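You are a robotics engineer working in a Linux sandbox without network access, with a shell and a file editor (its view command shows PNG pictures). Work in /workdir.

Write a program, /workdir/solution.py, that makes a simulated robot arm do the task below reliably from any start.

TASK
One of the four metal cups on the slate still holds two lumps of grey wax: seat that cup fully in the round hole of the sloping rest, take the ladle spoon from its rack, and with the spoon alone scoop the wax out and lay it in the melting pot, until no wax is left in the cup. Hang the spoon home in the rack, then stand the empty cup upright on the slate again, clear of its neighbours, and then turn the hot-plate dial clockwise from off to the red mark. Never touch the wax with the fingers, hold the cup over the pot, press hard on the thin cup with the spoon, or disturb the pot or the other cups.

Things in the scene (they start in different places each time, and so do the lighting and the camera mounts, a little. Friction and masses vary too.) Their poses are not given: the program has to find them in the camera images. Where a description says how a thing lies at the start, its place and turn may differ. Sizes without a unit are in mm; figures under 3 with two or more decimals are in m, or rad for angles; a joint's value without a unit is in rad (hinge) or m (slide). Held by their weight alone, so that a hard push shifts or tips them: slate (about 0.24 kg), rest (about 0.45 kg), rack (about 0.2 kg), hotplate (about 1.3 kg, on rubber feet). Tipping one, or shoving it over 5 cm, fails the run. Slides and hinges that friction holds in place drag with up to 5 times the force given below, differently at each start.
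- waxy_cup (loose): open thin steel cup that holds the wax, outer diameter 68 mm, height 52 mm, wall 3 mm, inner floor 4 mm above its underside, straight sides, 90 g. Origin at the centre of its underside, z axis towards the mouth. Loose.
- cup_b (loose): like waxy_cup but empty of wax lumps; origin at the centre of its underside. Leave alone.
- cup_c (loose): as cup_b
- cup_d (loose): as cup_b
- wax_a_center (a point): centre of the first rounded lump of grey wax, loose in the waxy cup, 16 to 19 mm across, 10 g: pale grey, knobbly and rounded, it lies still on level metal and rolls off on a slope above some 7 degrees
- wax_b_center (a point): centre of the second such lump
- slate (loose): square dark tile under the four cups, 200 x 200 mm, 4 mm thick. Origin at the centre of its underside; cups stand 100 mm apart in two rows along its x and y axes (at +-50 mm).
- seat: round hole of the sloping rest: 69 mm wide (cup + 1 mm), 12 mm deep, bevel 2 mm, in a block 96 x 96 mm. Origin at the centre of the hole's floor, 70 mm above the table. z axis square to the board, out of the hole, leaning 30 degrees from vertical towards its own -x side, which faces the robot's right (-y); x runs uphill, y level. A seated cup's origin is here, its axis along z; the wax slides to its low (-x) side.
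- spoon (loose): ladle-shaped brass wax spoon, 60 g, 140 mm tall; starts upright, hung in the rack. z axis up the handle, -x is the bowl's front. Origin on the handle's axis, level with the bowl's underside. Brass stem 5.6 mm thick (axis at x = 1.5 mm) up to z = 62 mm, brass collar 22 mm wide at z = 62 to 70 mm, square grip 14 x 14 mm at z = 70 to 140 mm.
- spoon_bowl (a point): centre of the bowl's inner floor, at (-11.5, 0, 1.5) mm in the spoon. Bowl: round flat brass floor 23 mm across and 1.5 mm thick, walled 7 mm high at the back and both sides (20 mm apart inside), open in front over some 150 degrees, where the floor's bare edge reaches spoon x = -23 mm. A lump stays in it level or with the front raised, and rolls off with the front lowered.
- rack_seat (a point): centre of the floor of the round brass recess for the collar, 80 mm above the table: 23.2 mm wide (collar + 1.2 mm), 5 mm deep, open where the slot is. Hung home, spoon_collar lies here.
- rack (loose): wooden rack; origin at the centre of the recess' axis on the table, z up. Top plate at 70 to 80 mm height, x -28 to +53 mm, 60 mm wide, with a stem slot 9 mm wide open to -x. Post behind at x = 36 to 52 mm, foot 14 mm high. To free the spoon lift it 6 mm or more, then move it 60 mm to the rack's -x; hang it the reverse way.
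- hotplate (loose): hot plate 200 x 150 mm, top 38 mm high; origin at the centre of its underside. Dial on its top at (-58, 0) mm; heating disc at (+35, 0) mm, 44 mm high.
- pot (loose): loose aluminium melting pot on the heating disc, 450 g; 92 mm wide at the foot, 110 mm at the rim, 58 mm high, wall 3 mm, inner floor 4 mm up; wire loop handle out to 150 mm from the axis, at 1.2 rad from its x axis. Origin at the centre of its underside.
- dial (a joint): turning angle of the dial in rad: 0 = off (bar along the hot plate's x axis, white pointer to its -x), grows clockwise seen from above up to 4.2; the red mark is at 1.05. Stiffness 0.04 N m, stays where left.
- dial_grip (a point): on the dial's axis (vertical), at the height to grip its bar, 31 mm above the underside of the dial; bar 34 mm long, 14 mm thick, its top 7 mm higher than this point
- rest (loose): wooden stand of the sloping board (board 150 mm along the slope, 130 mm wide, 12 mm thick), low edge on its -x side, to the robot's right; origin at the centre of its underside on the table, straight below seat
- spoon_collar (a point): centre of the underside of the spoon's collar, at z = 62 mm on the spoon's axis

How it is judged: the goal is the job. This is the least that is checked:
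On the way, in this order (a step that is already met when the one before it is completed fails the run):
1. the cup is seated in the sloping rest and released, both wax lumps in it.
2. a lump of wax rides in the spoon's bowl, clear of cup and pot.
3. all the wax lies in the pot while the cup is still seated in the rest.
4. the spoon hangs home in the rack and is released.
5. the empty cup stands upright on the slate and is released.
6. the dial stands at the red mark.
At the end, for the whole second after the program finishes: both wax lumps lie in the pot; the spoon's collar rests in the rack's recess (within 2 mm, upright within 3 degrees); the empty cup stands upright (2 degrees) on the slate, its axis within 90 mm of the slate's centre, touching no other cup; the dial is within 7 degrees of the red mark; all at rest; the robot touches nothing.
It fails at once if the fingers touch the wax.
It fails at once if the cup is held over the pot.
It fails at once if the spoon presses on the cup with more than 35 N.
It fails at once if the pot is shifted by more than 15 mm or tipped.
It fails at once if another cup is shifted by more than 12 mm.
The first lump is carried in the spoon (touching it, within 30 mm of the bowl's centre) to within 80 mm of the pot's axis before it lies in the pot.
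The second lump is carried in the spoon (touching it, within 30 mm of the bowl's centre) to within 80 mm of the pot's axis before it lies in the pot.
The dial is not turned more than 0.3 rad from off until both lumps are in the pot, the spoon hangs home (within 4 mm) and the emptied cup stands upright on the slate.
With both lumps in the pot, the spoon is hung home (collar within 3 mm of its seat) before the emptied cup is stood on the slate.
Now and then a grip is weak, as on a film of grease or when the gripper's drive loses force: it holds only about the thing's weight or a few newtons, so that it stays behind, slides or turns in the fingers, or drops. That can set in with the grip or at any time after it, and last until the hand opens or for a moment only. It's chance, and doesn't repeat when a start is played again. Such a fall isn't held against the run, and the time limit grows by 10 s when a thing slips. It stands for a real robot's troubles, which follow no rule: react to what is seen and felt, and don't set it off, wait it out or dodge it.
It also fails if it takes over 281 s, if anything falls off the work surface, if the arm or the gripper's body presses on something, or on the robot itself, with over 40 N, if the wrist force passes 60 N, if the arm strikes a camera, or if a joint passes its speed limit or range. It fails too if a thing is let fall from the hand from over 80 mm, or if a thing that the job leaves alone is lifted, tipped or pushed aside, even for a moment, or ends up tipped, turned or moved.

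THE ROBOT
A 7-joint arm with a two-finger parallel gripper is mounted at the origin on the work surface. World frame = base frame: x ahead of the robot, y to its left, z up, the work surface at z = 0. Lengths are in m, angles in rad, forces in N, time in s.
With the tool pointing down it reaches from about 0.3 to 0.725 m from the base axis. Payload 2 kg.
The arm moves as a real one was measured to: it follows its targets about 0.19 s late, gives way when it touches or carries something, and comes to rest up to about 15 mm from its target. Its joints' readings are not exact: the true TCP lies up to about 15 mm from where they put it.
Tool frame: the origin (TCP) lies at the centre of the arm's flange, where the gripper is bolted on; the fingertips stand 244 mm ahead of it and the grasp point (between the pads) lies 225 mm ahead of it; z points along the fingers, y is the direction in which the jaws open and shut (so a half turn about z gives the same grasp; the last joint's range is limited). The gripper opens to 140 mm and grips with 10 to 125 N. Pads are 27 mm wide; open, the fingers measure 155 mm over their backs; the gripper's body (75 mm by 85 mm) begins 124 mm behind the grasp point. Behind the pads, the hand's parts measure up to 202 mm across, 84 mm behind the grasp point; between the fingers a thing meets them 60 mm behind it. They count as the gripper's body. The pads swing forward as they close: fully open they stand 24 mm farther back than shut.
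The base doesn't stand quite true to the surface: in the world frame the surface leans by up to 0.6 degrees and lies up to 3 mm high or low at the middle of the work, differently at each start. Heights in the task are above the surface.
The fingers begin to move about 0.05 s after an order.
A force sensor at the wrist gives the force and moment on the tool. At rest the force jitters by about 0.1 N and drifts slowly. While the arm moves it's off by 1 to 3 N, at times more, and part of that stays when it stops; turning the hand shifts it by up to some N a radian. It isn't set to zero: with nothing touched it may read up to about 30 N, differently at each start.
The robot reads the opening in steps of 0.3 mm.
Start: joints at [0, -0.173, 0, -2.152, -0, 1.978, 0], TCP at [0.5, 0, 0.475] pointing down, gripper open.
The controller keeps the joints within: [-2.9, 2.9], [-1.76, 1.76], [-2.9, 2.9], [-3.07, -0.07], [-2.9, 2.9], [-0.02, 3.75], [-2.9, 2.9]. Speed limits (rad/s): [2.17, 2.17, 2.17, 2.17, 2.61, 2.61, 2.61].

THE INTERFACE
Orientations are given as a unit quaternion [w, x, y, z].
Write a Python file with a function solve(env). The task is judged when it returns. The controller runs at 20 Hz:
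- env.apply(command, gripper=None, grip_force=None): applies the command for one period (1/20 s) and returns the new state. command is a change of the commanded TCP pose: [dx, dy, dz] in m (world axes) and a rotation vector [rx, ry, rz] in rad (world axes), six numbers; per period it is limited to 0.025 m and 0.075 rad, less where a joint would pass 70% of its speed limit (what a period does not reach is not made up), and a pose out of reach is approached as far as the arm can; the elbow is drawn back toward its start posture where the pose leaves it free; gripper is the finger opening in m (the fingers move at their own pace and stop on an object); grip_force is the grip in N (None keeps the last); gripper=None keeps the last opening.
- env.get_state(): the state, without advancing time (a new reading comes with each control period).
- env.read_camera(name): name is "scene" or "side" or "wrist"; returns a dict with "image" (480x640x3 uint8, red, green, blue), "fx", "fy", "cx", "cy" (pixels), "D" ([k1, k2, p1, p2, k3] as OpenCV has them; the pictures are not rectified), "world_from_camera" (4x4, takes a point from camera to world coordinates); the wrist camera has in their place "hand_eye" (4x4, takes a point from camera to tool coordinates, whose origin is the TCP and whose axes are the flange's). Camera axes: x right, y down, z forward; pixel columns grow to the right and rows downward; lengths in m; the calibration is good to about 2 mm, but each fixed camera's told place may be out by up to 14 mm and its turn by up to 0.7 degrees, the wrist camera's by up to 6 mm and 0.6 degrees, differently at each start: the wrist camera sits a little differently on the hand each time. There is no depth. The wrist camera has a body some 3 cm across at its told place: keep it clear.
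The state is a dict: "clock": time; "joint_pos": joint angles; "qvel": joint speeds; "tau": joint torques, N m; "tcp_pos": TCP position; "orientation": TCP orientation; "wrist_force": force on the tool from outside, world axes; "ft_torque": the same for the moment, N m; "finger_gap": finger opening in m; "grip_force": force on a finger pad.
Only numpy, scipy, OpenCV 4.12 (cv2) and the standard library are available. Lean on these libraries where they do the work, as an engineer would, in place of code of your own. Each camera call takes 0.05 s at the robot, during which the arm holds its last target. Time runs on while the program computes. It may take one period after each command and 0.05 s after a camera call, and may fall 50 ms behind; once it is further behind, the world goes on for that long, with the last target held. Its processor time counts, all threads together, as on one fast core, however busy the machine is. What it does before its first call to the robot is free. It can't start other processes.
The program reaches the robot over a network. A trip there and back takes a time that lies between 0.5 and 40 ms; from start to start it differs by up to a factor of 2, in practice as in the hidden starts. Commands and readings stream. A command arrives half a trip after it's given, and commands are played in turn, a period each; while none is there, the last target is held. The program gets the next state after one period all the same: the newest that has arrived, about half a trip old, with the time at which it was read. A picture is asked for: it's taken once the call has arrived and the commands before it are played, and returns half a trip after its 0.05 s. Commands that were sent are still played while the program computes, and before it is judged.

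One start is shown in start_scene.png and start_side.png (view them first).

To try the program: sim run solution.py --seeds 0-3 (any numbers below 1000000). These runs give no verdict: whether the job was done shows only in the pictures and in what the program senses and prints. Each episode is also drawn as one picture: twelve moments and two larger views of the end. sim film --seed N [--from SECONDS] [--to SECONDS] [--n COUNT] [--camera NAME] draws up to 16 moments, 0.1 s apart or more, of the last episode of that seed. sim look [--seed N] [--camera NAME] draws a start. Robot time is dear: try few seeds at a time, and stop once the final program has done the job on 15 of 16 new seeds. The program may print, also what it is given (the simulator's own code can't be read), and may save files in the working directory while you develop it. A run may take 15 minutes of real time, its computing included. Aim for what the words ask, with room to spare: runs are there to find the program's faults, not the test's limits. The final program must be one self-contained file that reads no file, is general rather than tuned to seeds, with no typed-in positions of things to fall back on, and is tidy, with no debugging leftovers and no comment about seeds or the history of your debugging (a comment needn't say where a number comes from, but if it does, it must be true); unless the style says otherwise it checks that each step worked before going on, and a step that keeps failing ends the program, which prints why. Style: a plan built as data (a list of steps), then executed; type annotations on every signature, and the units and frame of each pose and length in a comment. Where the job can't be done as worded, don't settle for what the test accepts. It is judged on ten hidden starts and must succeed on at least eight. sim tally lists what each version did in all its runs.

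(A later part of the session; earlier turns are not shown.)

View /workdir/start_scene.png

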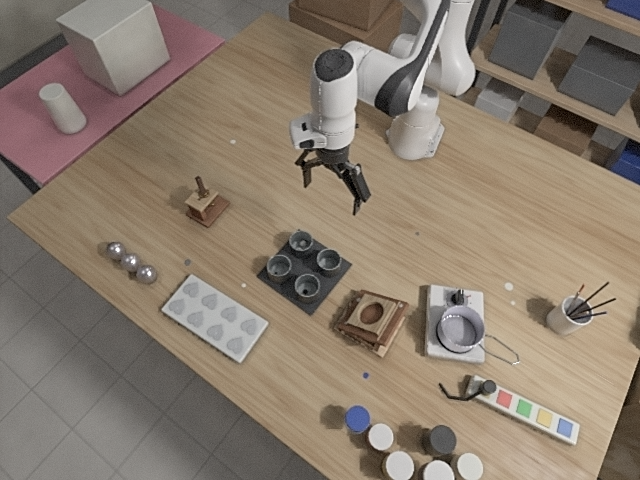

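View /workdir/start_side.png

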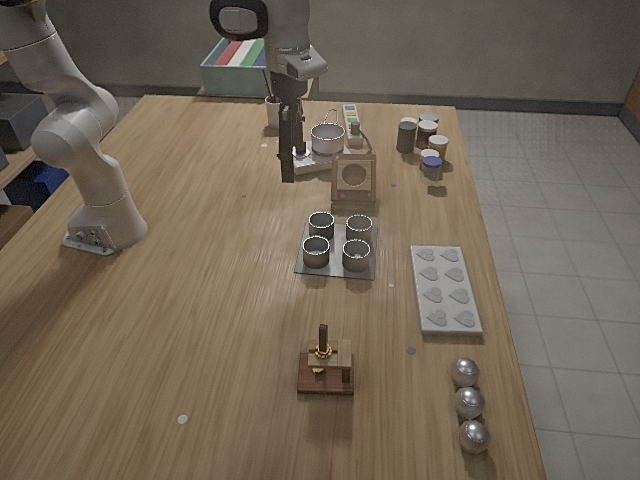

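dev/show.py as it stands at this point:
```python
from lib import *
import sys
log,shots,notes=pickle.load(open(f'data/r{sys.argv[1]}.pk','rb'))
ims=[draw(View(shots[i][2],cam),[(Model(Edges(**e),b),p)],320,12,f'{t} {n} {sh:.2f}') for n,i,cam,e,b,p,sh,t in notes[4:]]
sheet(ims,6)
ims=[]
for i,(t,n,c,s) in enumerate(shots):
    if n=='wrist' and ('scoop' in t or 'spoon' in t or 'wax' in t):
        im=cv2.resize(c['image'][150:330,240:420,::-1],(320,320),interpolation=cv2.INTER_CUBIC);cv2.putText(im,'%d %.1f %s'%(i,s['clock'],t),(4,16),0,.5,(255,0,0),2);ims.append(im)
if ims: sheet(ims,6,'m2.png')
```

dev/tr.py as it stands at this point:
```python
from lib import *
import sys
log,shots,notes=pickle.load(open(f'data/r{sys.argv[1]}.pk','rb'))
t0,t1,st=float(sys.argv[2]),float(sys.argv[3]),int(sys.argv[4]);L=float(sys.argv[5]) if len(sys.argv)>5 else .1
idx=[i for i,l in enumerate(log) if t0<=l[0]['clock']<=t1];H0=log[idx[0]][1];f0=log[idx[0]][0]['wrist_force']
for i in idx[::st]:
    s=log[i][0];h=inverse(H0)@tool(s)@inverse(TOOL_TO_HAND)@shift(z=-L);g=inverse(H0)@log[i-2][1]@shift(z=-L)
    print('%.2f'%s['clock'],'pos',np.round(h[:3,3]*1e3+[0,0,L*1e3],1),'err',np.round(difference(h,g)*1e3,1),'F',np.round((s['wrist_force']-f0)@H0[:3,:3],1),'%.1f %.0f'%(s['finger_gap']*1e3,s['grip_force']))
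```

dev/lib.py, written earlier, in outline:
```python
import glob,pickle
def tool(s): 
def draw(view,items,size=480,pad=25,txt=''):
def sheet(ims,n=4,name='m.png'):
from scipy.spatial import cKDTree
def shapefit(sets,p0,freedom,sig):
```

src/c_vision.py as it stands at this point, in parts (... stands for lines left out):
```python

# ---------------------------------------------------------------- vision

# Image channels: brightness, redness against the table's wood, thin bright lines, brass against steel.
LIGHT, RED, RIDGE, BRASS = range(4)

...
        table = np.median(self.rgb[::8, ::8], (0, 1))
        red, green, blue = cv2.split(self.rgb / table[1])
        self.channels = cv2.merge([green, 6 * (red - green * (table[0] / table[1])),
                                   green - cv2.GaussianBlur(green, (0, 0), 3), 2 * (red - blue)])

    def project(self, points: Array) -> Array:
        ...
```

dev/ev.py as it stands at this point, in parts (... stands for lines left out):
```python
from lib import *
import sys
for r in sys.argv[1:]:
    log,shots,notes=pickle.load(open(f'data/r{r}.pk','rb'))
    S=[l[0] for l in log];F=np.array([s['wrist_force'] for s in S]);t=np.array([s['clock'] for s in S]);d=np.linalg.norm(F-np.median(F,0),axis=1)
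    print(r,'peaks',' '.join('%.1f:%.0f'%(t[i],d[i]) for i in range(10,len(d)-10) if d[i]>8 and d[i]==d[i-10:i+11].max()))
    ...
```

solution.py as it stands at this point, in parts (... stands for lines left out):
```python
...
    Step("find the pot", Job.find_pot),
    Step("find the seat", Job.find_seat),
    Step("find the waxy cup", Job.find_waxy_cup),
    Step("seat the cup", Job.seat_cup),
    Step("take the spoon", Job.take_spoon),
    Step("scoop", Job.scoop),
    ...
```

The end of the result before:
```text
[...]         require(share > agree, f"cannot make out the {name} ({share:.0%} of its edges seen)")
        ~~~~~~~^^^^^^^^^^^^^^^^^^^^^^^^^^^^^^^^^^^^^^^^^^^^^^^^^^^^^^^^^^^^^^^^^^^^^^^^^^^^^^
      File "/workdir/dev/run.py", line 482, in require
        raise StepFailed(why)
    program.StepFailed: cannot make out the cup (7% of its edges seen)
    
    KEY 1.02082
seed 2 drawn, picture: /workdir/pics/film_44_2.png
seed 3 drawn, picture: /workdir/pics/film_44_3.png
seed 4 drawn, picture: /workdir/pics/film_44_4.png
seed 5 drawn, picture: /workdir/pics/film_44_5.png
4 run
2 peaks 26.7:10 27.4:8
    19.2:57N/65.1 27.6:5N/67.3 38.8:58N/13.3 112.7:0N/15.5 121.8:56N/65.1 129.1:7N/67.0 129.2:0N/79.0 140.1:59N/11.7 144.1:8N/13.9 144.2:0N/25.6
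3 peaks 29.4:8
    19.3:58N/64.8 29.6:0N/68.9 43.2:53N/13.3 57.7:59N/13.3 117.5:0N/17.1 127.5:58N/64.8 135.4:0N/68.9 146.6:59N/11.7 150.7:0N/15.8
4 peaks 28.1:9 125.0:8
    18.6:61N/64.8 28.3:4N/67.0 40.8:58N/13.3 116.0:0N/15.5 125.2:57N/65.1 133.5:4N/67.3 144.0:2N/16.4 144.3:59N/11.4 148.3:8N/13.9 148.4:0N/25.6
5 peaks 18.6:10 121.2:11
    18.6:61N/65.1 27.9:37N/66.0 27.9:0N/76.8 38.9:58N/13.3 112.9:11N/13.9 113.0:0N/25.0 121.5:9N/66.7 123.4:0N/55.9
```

```bash
cd /workdir; python3 dev/show.py 2; cp m2.png m3.png; python3 dev/show.py 5; python3 dev/tr.py 5 120.8 124 2 0; python3 dev/tr.py 2 81.2 86 2
```

View /workdir/m3.png

View /workdir/m.png

```text
120.80 pos [-1.2  0.2  0.1] err [-1.2  0.2  0.1  0.5  2.7 -0.4] F [0. 0. 0.] 79.9 0
120.90 pos [-0.7  0.   0.1] err [-0.7  0.   0.1  0.1  1.1 -0.5] F [-0.   0.1  0.5] 73.0 0
121.00 pos [-0.1 -0.2  0.1] err [-0.1 -0.2  0.1 -0.6 -1.1  0.2] F [0.1 0.1 0.7] 70.8 0
121.10 pos [-0.4 -0.2 -0. ] err [-0.4 -0.2 -0.  -0.5 -0.3  0. ] F [0.5 1.1 1.5] 68.3 1
121.20 pos [-0.4 -0.4  0.2] err [-0.4 -0.4  0.2 -0.6  0.7  0.5] F [0.8 0.8 7.2] 66.4 22
121.30 pos [-0.5 -0.5  0.4] err [-0.5 -0.5  0.4 -1.1  0.8  0.4] F [1.1 1.3 6.9] 65.1 53
121.40 pos [-0.6 -0.6  0.7] err [-0.6 -0.6  0.7 -1.1  0.9  0.4] F [ 0.5 -0.4  0.8] 64.8 59
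121.50 pos [-0.8 -0.6  0.6] err [-0.8 -0.6  0.6 -1.1  1.   0. ] F [ 0.1 -0.4  0.3] 66.7 9
121.60 pos [-0.8 -0.6  0.6] err [-0.8 -0.6  0.6 -1.   1.   0. ] F [ 0.3 -0.1  0.5] 66.7 6
121.79 pos [-0.8 -0.5  0.6] err [-0.8 -0.5  0.6 -0.8  0.9  0.1] F [ 0.1 -0.2  0.6] 66.7 5
121.89 pos [-0.8 -0.6  0.6] err [-0.8 -0.6  0.5 -0.6  0.8  0.1] F [ 0.3 -0.2  0.3] 66.7 5
121.99 pos [-0.8 -0.5  0.6] err [-0.8 -0.5 -0.4 -0.4  0.8  0.1] F [-0.2 -0.5  0.6] 66.7 5
122.09 pos [-0.9 -0.1  1. ] err [-0.9 -0.1 -1.7  0.6  0.7 -0.2] F [ 0.2 -0.8  0.2] 66.7 5
122.19 pos [-0.9 -0.1  2.9] err [-0.9 -0.1 -2.   1.4  0.6 -0.1] F [ 0.8 -1.6  0.4] 66.7 5
122.29 pos [-0.8 -0.1  6.1] err [-0.8 -0.1 -1.3  2.5  0.4  0.3] F [-0.2 -0.5  0.5] 66.7 5
122.39 pos [-0.7 -0.1  9.6] err [-0.7 -0.1 -0.7  1.8  1.4  0.7] F [ 0.4 -1.2  0.3] 66.7 4
122.49 pos [-0.2 -0.  12.6] err [-0.2 -0.  -0.5  0.6  2.   1.3] F [-0.2 -0.5  0.6] 66.7 5
122.59 pos [ 0.6  0.1 15.3] err [ 0.6  0.1 -0.6  0.3  1.5  1.5] F [-0.5 -1.  -0. ] 66.7 5
122.69 pos [ 0.7  0.2 17.9] err [ 0.7  0.2 -0.4  1.3  1.   1.7] F [ 0.5 -1.2  0. ] 66.7 5
122.79 pos [ 0.4  0.2 20.2] err [ 0.4  0.2 -0.   2.7  0.3  1.4] F [ 0.3 -1.1  0.9] 66.7 5
122.89 pos [ 0.3  0.  21.5] err [ 0.3  0.   0.   1.7 -0.9  0.1] F [-0.  -0.7  1. ] 66.7 5
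123.09 pos [ 0.4 -0.2 22.1] err [ 0.4 -0.2  0.1  0.7 -1.4 -0.5] F [ 0.  -0.3  1. ] 66.7 5
123.19 pos [ 0.1 -0.4 22.5] err [ 0.5 -0.4 -0.8  0.1 -1.  -0.8] F [0.5 0.2 0.2] 66.7 5
123.29 pos [-1.4 -0.8 25. ] err [ 0.2 -0.8 -1.7 -2.6  1.2 -0.5] F [ 0.3 -0.3 -0.5] 66.7 5
123.39 pos [-3.1 -0.2 29.6] err [ 0.1 -0.2 -1.9 -2.6  2.5  0.9] F [ 0.3 -1.1  0. ] 66.4 5
123.49 pos [-4.6 -0.5 36.3] err [ 0.4 -0.5 -0.7 -3.9  2.3  1.6] F [ 1.6 -1.   0.6] 54.0 0
123.59 pos [-6.1 -0.4 43.4] err [ 0.8 -0.4  0.9 -3.3  0.4  0.2] F [-1.2 -0.7  0.8] 54.0 0
123.69 pos [-7.5  0.3 48.9] err [ 0.9  0.3  1.6 -0.5 -2.  -0.3] F [0.6 0.3 1.5] 54.0 0
123.79 pos [-9.   0.  52.3] err [ 0.5  0.   1.6 -0.8 -2.7 -0. ] F [ 0.1 -0.8  1.6] 54.0 0
123.89 pos [-9.9 -0.4 53.2] err [ 0.1 -0.4  1.2 -1.9 -2.3 -0.9] F [ 0.2 -0.4  0.9] 54.0 0
123.99 pos [-10.3  -0.2  53.2] err [ 1.3 -0.3  0.5 -1.3 -5.4 -0.1] F [ 0.6 -0.6  1. ] 54.0 0
81.24 pos [ 0.2 -1.1  0.6] err [ 0.2 -1.   0.5 -2.4 -1.2  0.2] F [0. 0. 0.] 13.3 59
81.34 pos [-0.1 -0.8  0.4] err [-0.1 -0.8  0.4 -1.8  0.3  1.8] F [ 0.4  0.3 -0.8] 13.3 59
81.44 pos [-0.  -0.6  0.2] err [ 0.2 -1.   0.4 -2.5  0.5  1.3] F [ 0.4  0.1 -0.6] 13.3 59
81.54 pos [-0.  -0.4  0.2] err [ 0.7 -1.5  0.6 -3.9 -0.5  0. ] F [ 0.3 -0.5 -1. ] 13.3 59
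81.64 pos [-1.3  0.9  0.1] err [-0.1 -0.9  0.8 -2.8  1.3  1.6] F [ 0.9 -1.1 -0.5] 13.3 59
81.74 pos [-2.3  2.2  0.2] err [-0.7 -0.2  1.1 -1.4  1.9  1.4] F [ 0.3 -0.3 -0.1] 13.3 58
81.84 pos [-1.9  2.9  0.3] err [-0.2  0.2  1.2 -0.5  0.3 -0.5] F [-0.5 -0.1 -0.7] 13.3 58
81.94 pos [-2.1  2.9  0.3] err [ 0.7  0.2  1.2 -0.5 -0.8 -1.4] F [ 0.2 -0.3 -0.5] 13.3 58
82.04 pos [-4.1  2.9  0.3] err [-0.   0.2  1.2 -0.2  0.5 -2.8] F [ 0.2  0.2 -0.4] 13.3 58
82.14 pos [-5.6  2.8  0.4] err [-0.3  0.1  1.2 -0.2  0.4 -4.8] F [-0.2 -0.3 -0.2] 13.3 58
82.24 pos [-6.   2.8  0.4] err [ 0.4  0.1  1.2 -0.2 -1.2 -5.5] F [-0.   0.  -0.5] 13.3 58
82.34 pos [-7.1  2.7  0.5] err [ 0.6 -0.   1.1 -0.2 -1.5 -4.3] F [ 0.2  0.2 -0.3] 13.3 58
82.44 pos [-8.9  2.8  0.6] err [-0.   0.1  1.1  0.3  0.3 -2.8] F [-0.5  0.3 -0.2] 13.3 58
82.54 pos [-10.    2.8   0.6] err [ 0.   0.   1.1  0.2  0.1 -1.8] F [-0.2 -0.1 -0.3] 13.3 58
82.64 pos [-11.1   2.6   0.7] err [ 0.2 -0.1  1.1  0.1 -0.6 -0.7] F [ 0.   0.1 -0.6] 13.3 58
82.74 pos [-12.4   2.6   0.8] err [ 0.1 -0.2  1.1  0.  -0.8 -0.1] F [-0.3 -0.3 -0.5] 13.3 58
82.84 pos [-13.4   2.5   0.8] err [ 0.3 -0.3  1.1 -0.  -0.9 -0.5] F [ 0.2  0.  -0.9] 13.3 58
82.94 pos [-14.3   2.7   0.9] err [ 0.6 -0.   1.2  0.1 -0.8 -1.2] F [ 0.4  0.4 -1. ] 13.3 58
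83.04 pos [-15.5   3.    1. ] err [ 0.6  0.2  1.1  0.4 -0.8 -0.6] F [-0.3  0.6 -0.3] 13.3 58
83.14 pos [-16.8   2.9   0.9] err [ 0.5  0.2  1.   0.5 -1.   0.3] F [ 0.7  0.7 -0.7] 13.3 58
83.24 pos [-18.1   2.8   1. ] err [ 0.4  0.1  1.1  0.3 -1.1  0.1] F [ 1.3  0.6 -1.4] 13.3 58
83.34 pos [-18.2   2.9   1. ] err [ 1.5  0.1  1.   0.4 -1.2 -0.1] F [ 1.9  0.4 -1.1] 13.3 58
83.44 pos [-18.3   2.8   1. ] err [ 2.5  0.1  0.9  0.3 -1.2  0. ] F [ 2.2  0.5 -0.9] 13.3 58
83.54 pos [-18.8   2.8   1. ] err [ 3.2  0.   0.9  0.3 -1.4  0.8] F [ 3.2  0.4 -0.6] 13.3 58
83.64 pos [-19.1   2.8   1.1] err [ 4.1  0.   0.8  0.3 -2.   2.1] F [ 3.8  0.7 -0.6] 13.3 58
83.74 pos [-19.5   2.7   1.2] err [ 5.  -0.1  0.9  0.1 -2.6  3.5] F [ 4.3  1.3 -0. ] 13.3 58
83.84 pos [-20.2   2.5   1.6] err [ 4.9 -0.3  1.3 -0.5 -2.6  4.4] F [3.7 0.8 0.4] 13.3 58
84.02 pos [-20.6   2.3   1.8] err [ 4.5 -0.5  1.5 -0.9 -2.6  3.9] F [3.6 0.6 0.7] 13.3 58
84.12 pos [-20.3   2.4   1.7] err [ 0.2 -0.   0.  -0.  -0.4  0.2] F [2.7 0.6 1.7] 13.3 58
84.22 pos [-19.6   2.4   1.7] err [ 1.5 -0.  -0.  -0.1 -1.4  1.6] F [1.4 0.1 1.1] 13.3 58
84.32 pos [-19.8   2.3   1.8] err [ 2.  -0.2  0.1 -0.4 -2.   2.4] F [ 1.7  0.7 -0.4] 13.3 58
84.42 pos [-19.8   2.3   1.8] err [ 2.9 -0.3  0.  -0.6 -2.7  2.8] F [ 1.7  0.4 -0.3] 13.3 58
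84.52 pos [-19.8   2.4   1.8] err [ 3.5 -0.4  0.  -0.7 -3.1  2.3] F [ 1.9  0.2 -0.4] 13.3 58
84.62 pos [-20.    2.4   1.9] err [ 3.6 -0.4  0.  -0.7 -2.9  2.8] F [ 2.   0.  -0.3] 13.3 58
84.72 pos [-20.2   2.4   1.9] err [ 3.4 -0.3 -0.  -0.6 -3.2  3. ] F [ 2.4  0.2 -0.5] 13.3 58
84.82 pos [-20.4   2.6   1.8] err [ 3.2 -0.2 -0.1 -0.1 -4.4  2.1] F [2.7 0.1 0.4] 13.3 59
84.92 pos [-20.7   3.    1.8] err [ 2.9  0.2 -0.1  0.9 -4.9  0.9] F [ 2.6  0.3 -0.2] 13.3 59
85.02 pos [-23.7   4.    1.8] err [-0.2  1.2 -0.2  3.4  1.3  1.5] F [-0.2  0.8 -0.9] 13.3 58
85.12 pos [-26.9   4.5   1.8] err [-3.4  1.6 -0.3  4.8  5.1  1.2] F [ 1.5 -0.6 -0.2] 13.3 58
85.22 pos [-25.6   3.5   1.7] err [-2.   0.5 -0.5  2.1 -0.6  1.2] F [ 1.  -0.1 -1. ] 13.3 58
85.32 pos [-25.7   3.2   1.7] err [-2.2  0.1 -0.7  1.2 -1.   1.6] F [ 1.1  0.6 -0.9] 13.3 58
85.42 pos [-26.    4.3   1.6] err [-2.5  1.2 -1.   3.6  1.3  1.2] F [-0.1  0.8 -1. ] 13.3 58
85.52 pos [-25.9   4.    1.6] err [-2.4  0.8 -1.1  2.6  1.2  0.5] F [-0.3  0.6 -0.2] 13.3 58
85.62 pos [-25.3   3.5   1.8] err [-1.7  0.1 -1.1  0.6 -2.4  0.2] F [-0.6 -0.1 -1.2] 13.3 58
85.72 pos [-25.1   4.3   2.1] err [-1.5  0.9 -1.   1.6 -2.4 -0. ] F [ 0.5 -0.  -1.5] 13.3 58
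85.82 pos [-25.4   5.9   2.6] err [-1.8  2.3 -0.7  3.7 -0.5 -1.1] F [-0.1  0.4 -0.7] 13.3 58
85.92 pos [-25.5   6.3   3.2] err [-1.8  2.6 -0.3  3.5  0.8 -2.1] F [-0.1 -0.2 -1.4] 13.3 58
```

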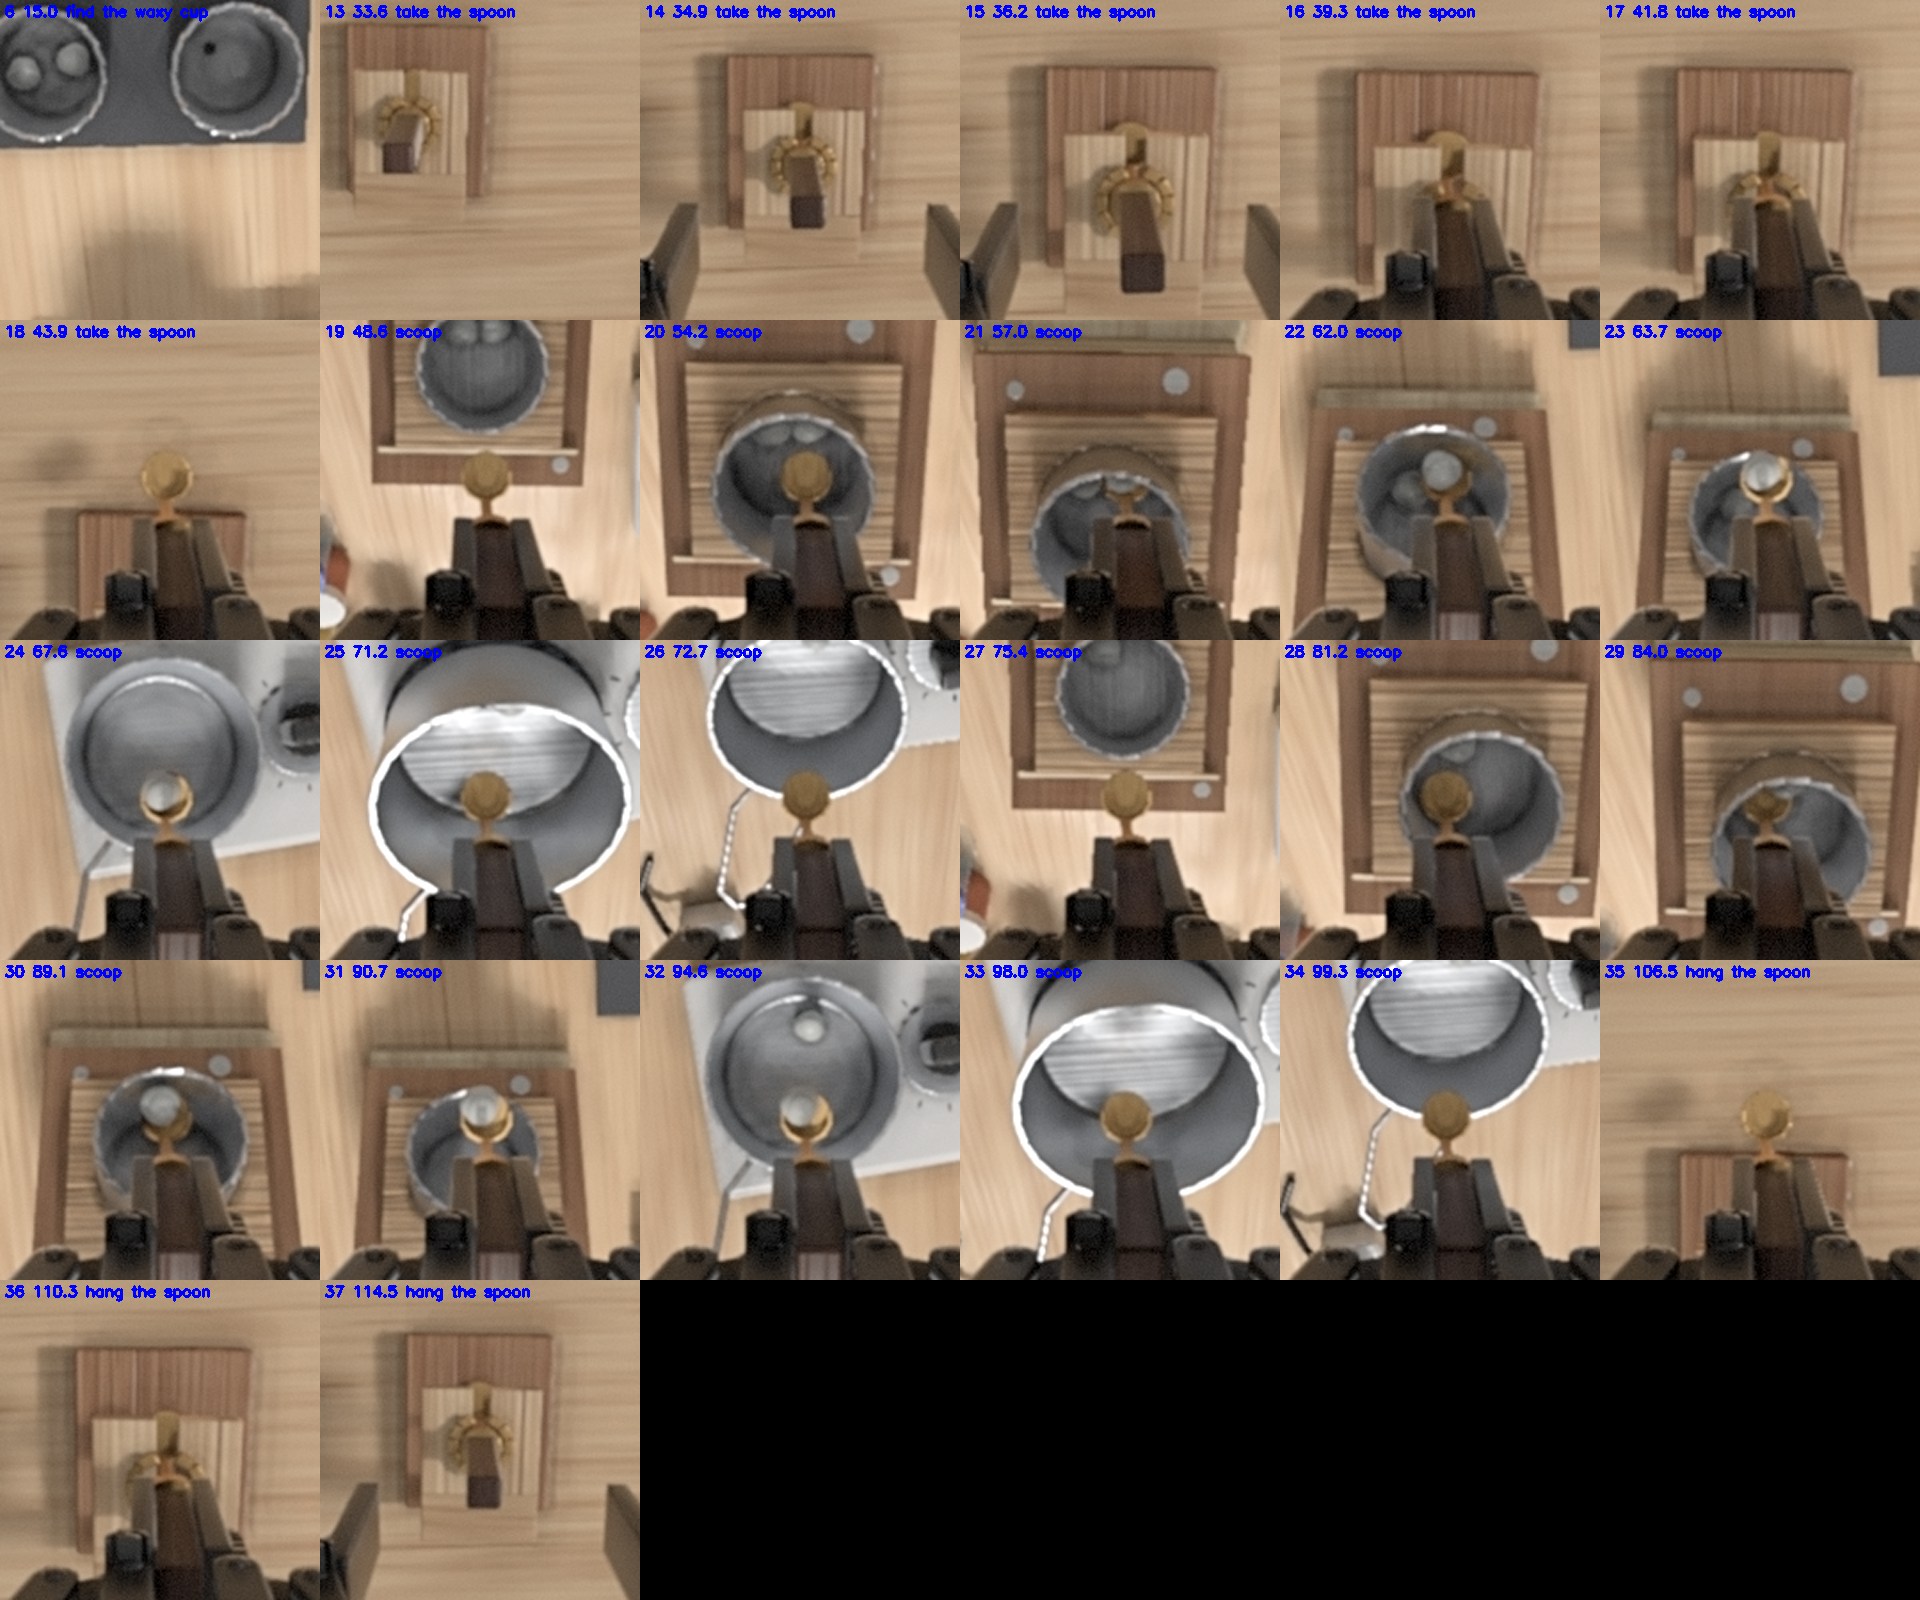

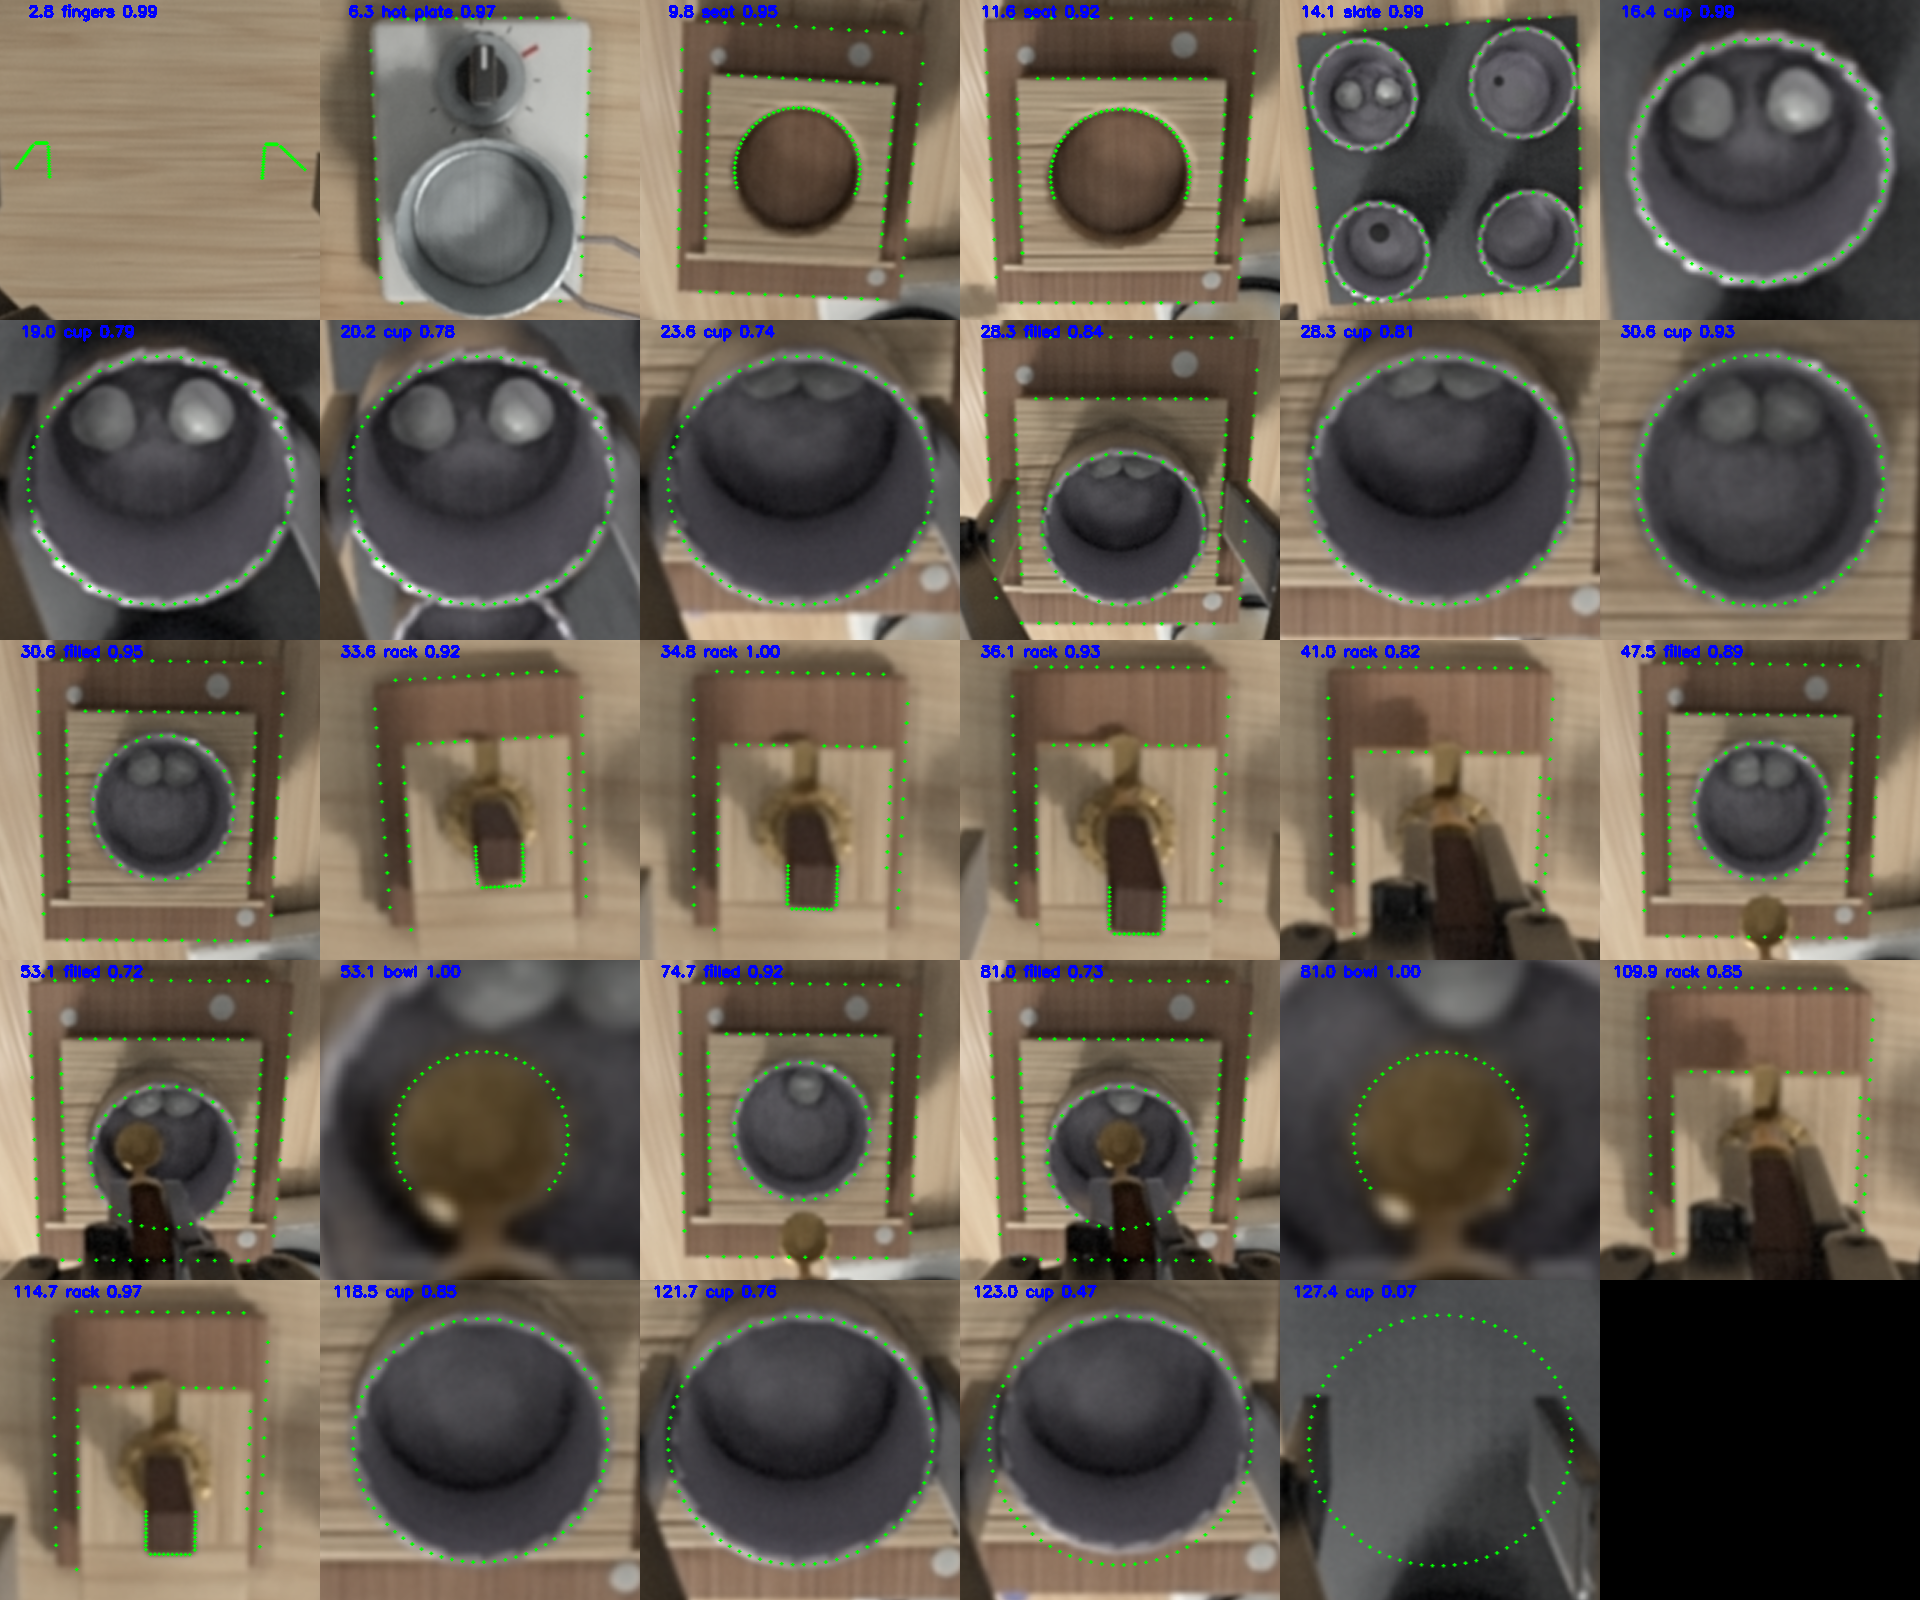

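```bash
cd /workdir; sim film --seed 5 --from 122.5 --to 125 --n 8 --camera side; python3 - <<'E'
t=open('src/c_vision.py').read()
t=t.replace("2 * (red - blue)])","3 * (green - blue) / (green + 0.1)])").replace("brass against steel","the yellow of brass")
open('src/c_vision.py','w').write(t)
E
cat > dev/t8.py <<'E'
from lib import *
def fl(view,cup,eps,mode):
    axis = span(36 * MM, 0.5 * MM)
    plane = np.stack(np.broadcast_arrays(axis[:, None], axis, 12.5 * MM), -1)
    light = np.log(view.sample(view.project(transform(cup, plane)))[..., LIGHT] + 0.05)
    eye = transform(inverse(cup), view.camera[:3, 3])
    at_mouth = plane + (eye - plane) * (52 * MM - plane[..., 2:]) / (eye[2] - plane[..., 2:])
    shows = np.linalg.norm(at_mouth[..., :2], axis=-1) < 29 * MM
    slope = np.stack(np.gradient(light, 0.5), -1) * shows[..., None]
    slope = (slope / (np.linalg.norm(slope, axis=-1, keepdims=True) + eps)).astype(np.float32)
    around = np.stack(np.broadcast_arrays(span(12, 0.5)[:, None], span(12, 0.5)), -1)
    distance = np.linalg.norm(around, axis=-1, keepdims=True) + 1e-9
    ring = np.exp(-0.5 * ((distance - 7.5) / 1.2) ** 2)
    S=[]
    for a in np.arange(6)*60*DEG:
        w=ring*np.maximum(around@[np.cos(a),np.sin(a)]/distance[...,0],0)[...,None]**mode
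        inward = -around / distance * w / w.sum()
        S.append(sum(cv2.filter2D(slope[..., k], -1, inward[..., k]) for k in range(2)))
    score=np.sort(S,0)[:3].mean(0)
    score[np.linalg.norm(plane[..., :2], axis=-1) > 24.5 * MM] = -1
    o=[]
    for _ in range(3):
        best = np.unravel_index(score.argmax(), score.shape);o.append(score[best])
        score[np.linalg.norm(plane - plane[best], axis=-1) < 14 * MM] = -1
    return o
D=[];ims=[]
for r in range(1,6):
    log,shots,notes=pickle.load(open(f'data/r{r}.pk','rb'));k=0
    for n,i,cam,e,b,p,sh,t in notes[4:]:
        v=View(shots[i][2],cam);tag=shots[i][0]
        if n=='slate':
            sp=[p@shift(x*MM,y*MM,4*MM) for x,y in CUP_SPOTS];sc=[find_lumps(v,s)[1][1] for s in sp]
            D+=[(v,s,2*(c==max(sc))) for s,c in zip(sp,sc)]
        if n==('filled' if r>1 else 'cup') and tag in('scoop','seat the cup') and transform(inverse(p),cam[:3,3])[0]>-.04:
            k+=1;D.append((v,p,2 if k<3 else 1))
    for i,(t,n,c,s) in enumerate(shots):
        if t=='scoop' and r in(2,5):
            v=View(c,np.eye(4));ims.append(cv2.resize(cv2.merge([np.clip(v.channels[190:330,270:390,3]*150,0,255).astype('u1')]*3),None,fx=2,fy=2))
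sheet(ims,8)
for eps in (.01,.03,.06):
  for mode in (0,2,6):
    P=[];N=[]
    for v,p,n in D: o=fl(v,p,eps,mode);P+=o[:n];N.append(o[n])
    print(eps,mode,np.sort(P)[:4],np.sort(N)[-4:],np.median(P))
E
python3 dev/t8.py; ls -t pics | head -1
```

View /workdir/m.png

```text
picture: /workdir/pics/part_0_5.png
0.01 0 [0.57 0.63 0.66 0.68] [0.55 0.57 0.59 0.61] 0.77883035
0.01 2 [0.49 0.58 0.61 0.64] [0.47 0.51 0.51 0.55] 0.76030326
0.01 6 [0.45 0.55 0.57 0.64] [0.47 0.47 0.5  0.52] 0.7573352
0.03 0 [0.43 0.53 0.55 0.56] [0.39 0.4  0.4  0.44] 0.6330397
0.03 2 [0.38 0.48 0.51 0.51] [0.31 0.32 0.34 0.38] 0.60981464
0.03 6 [0.34 0.44 0.47 0.51] [0.28 0.29 0.32 0.36] 0.5872504
0.06 0 [0.33 0.43 0.44 0.46] [0.28 0.3  0.32 0.32] 0.49872243
0.06 2 [0.28 0.38 0.4  0.41] [0.22 0.22 0.23 0.27] 0.47341278
0.06 6 [0.25 0.35 0.37 0.39] [0.2  0.2  0.21 0.26] 0.46696785
part_0_5.png
```

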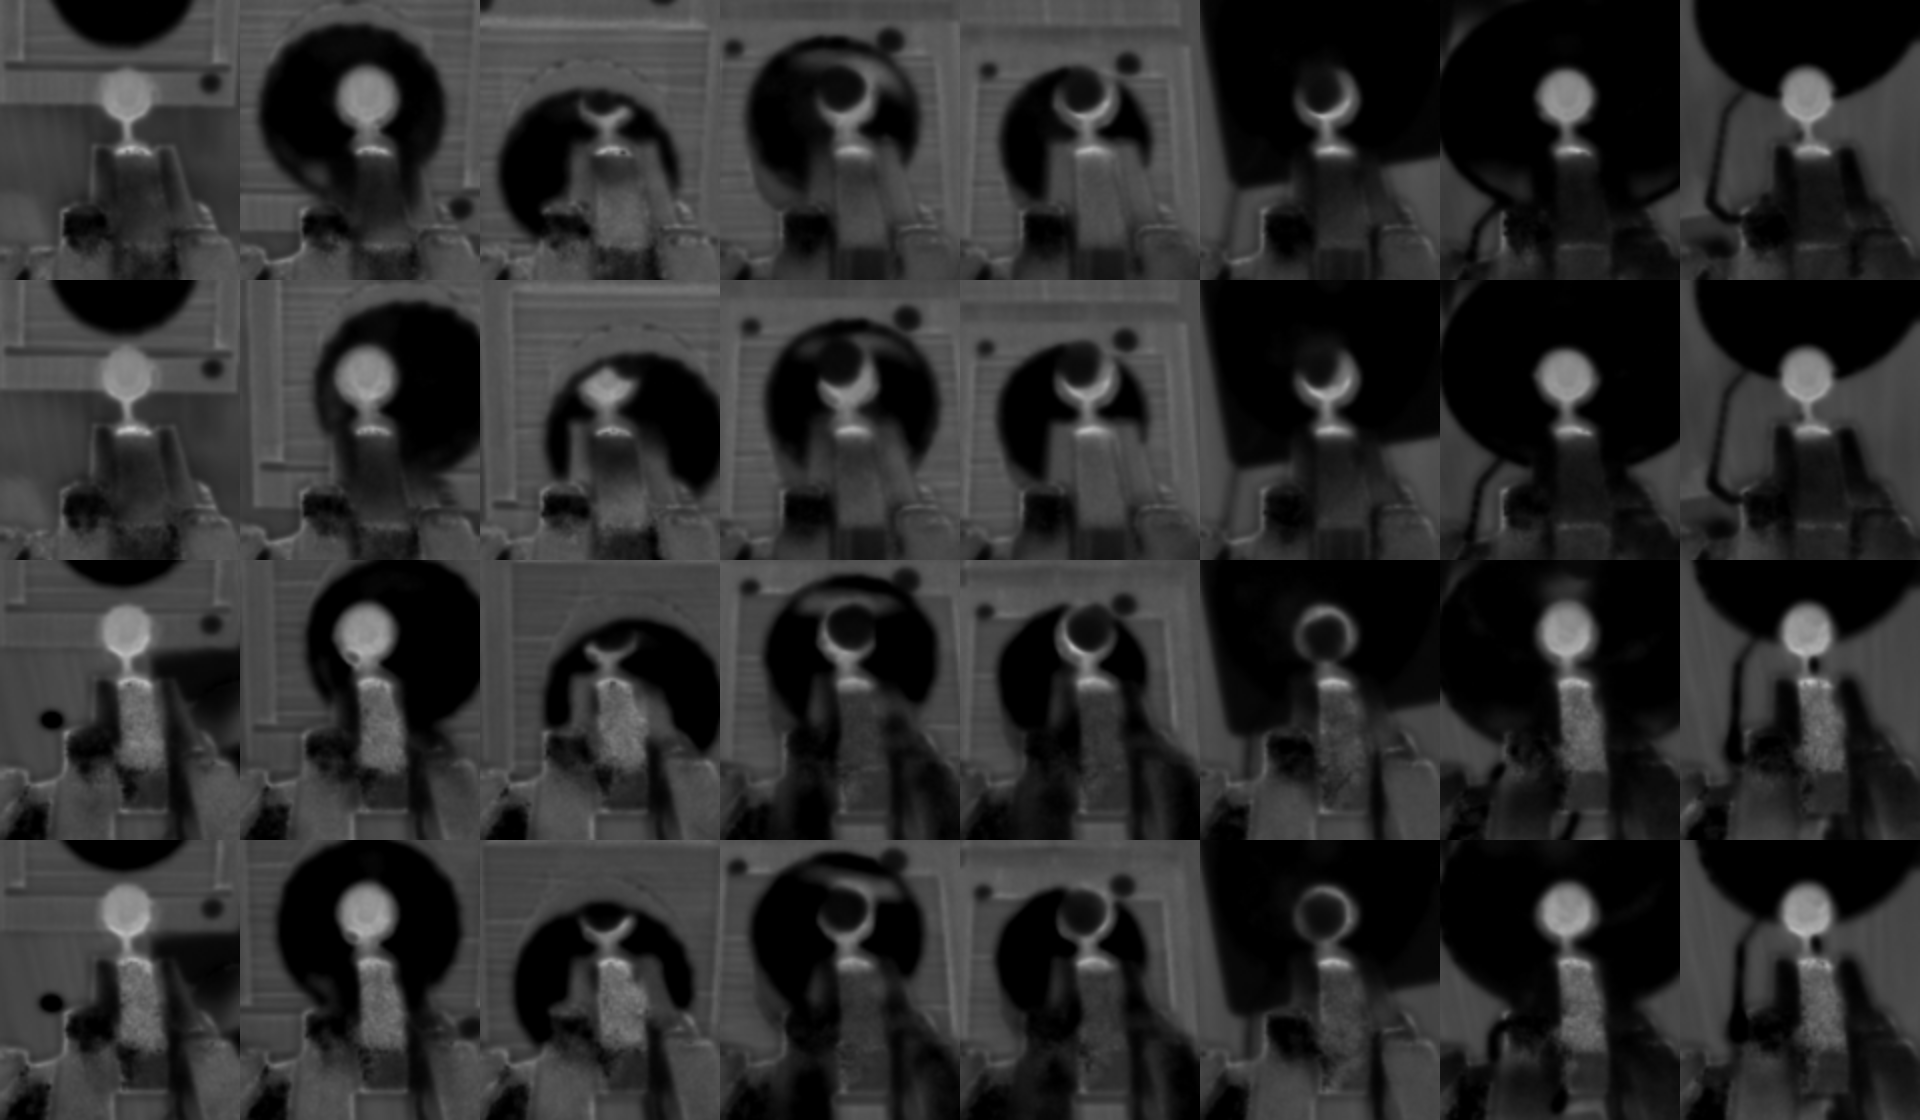

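View /workdir/pics/part_0_5.png

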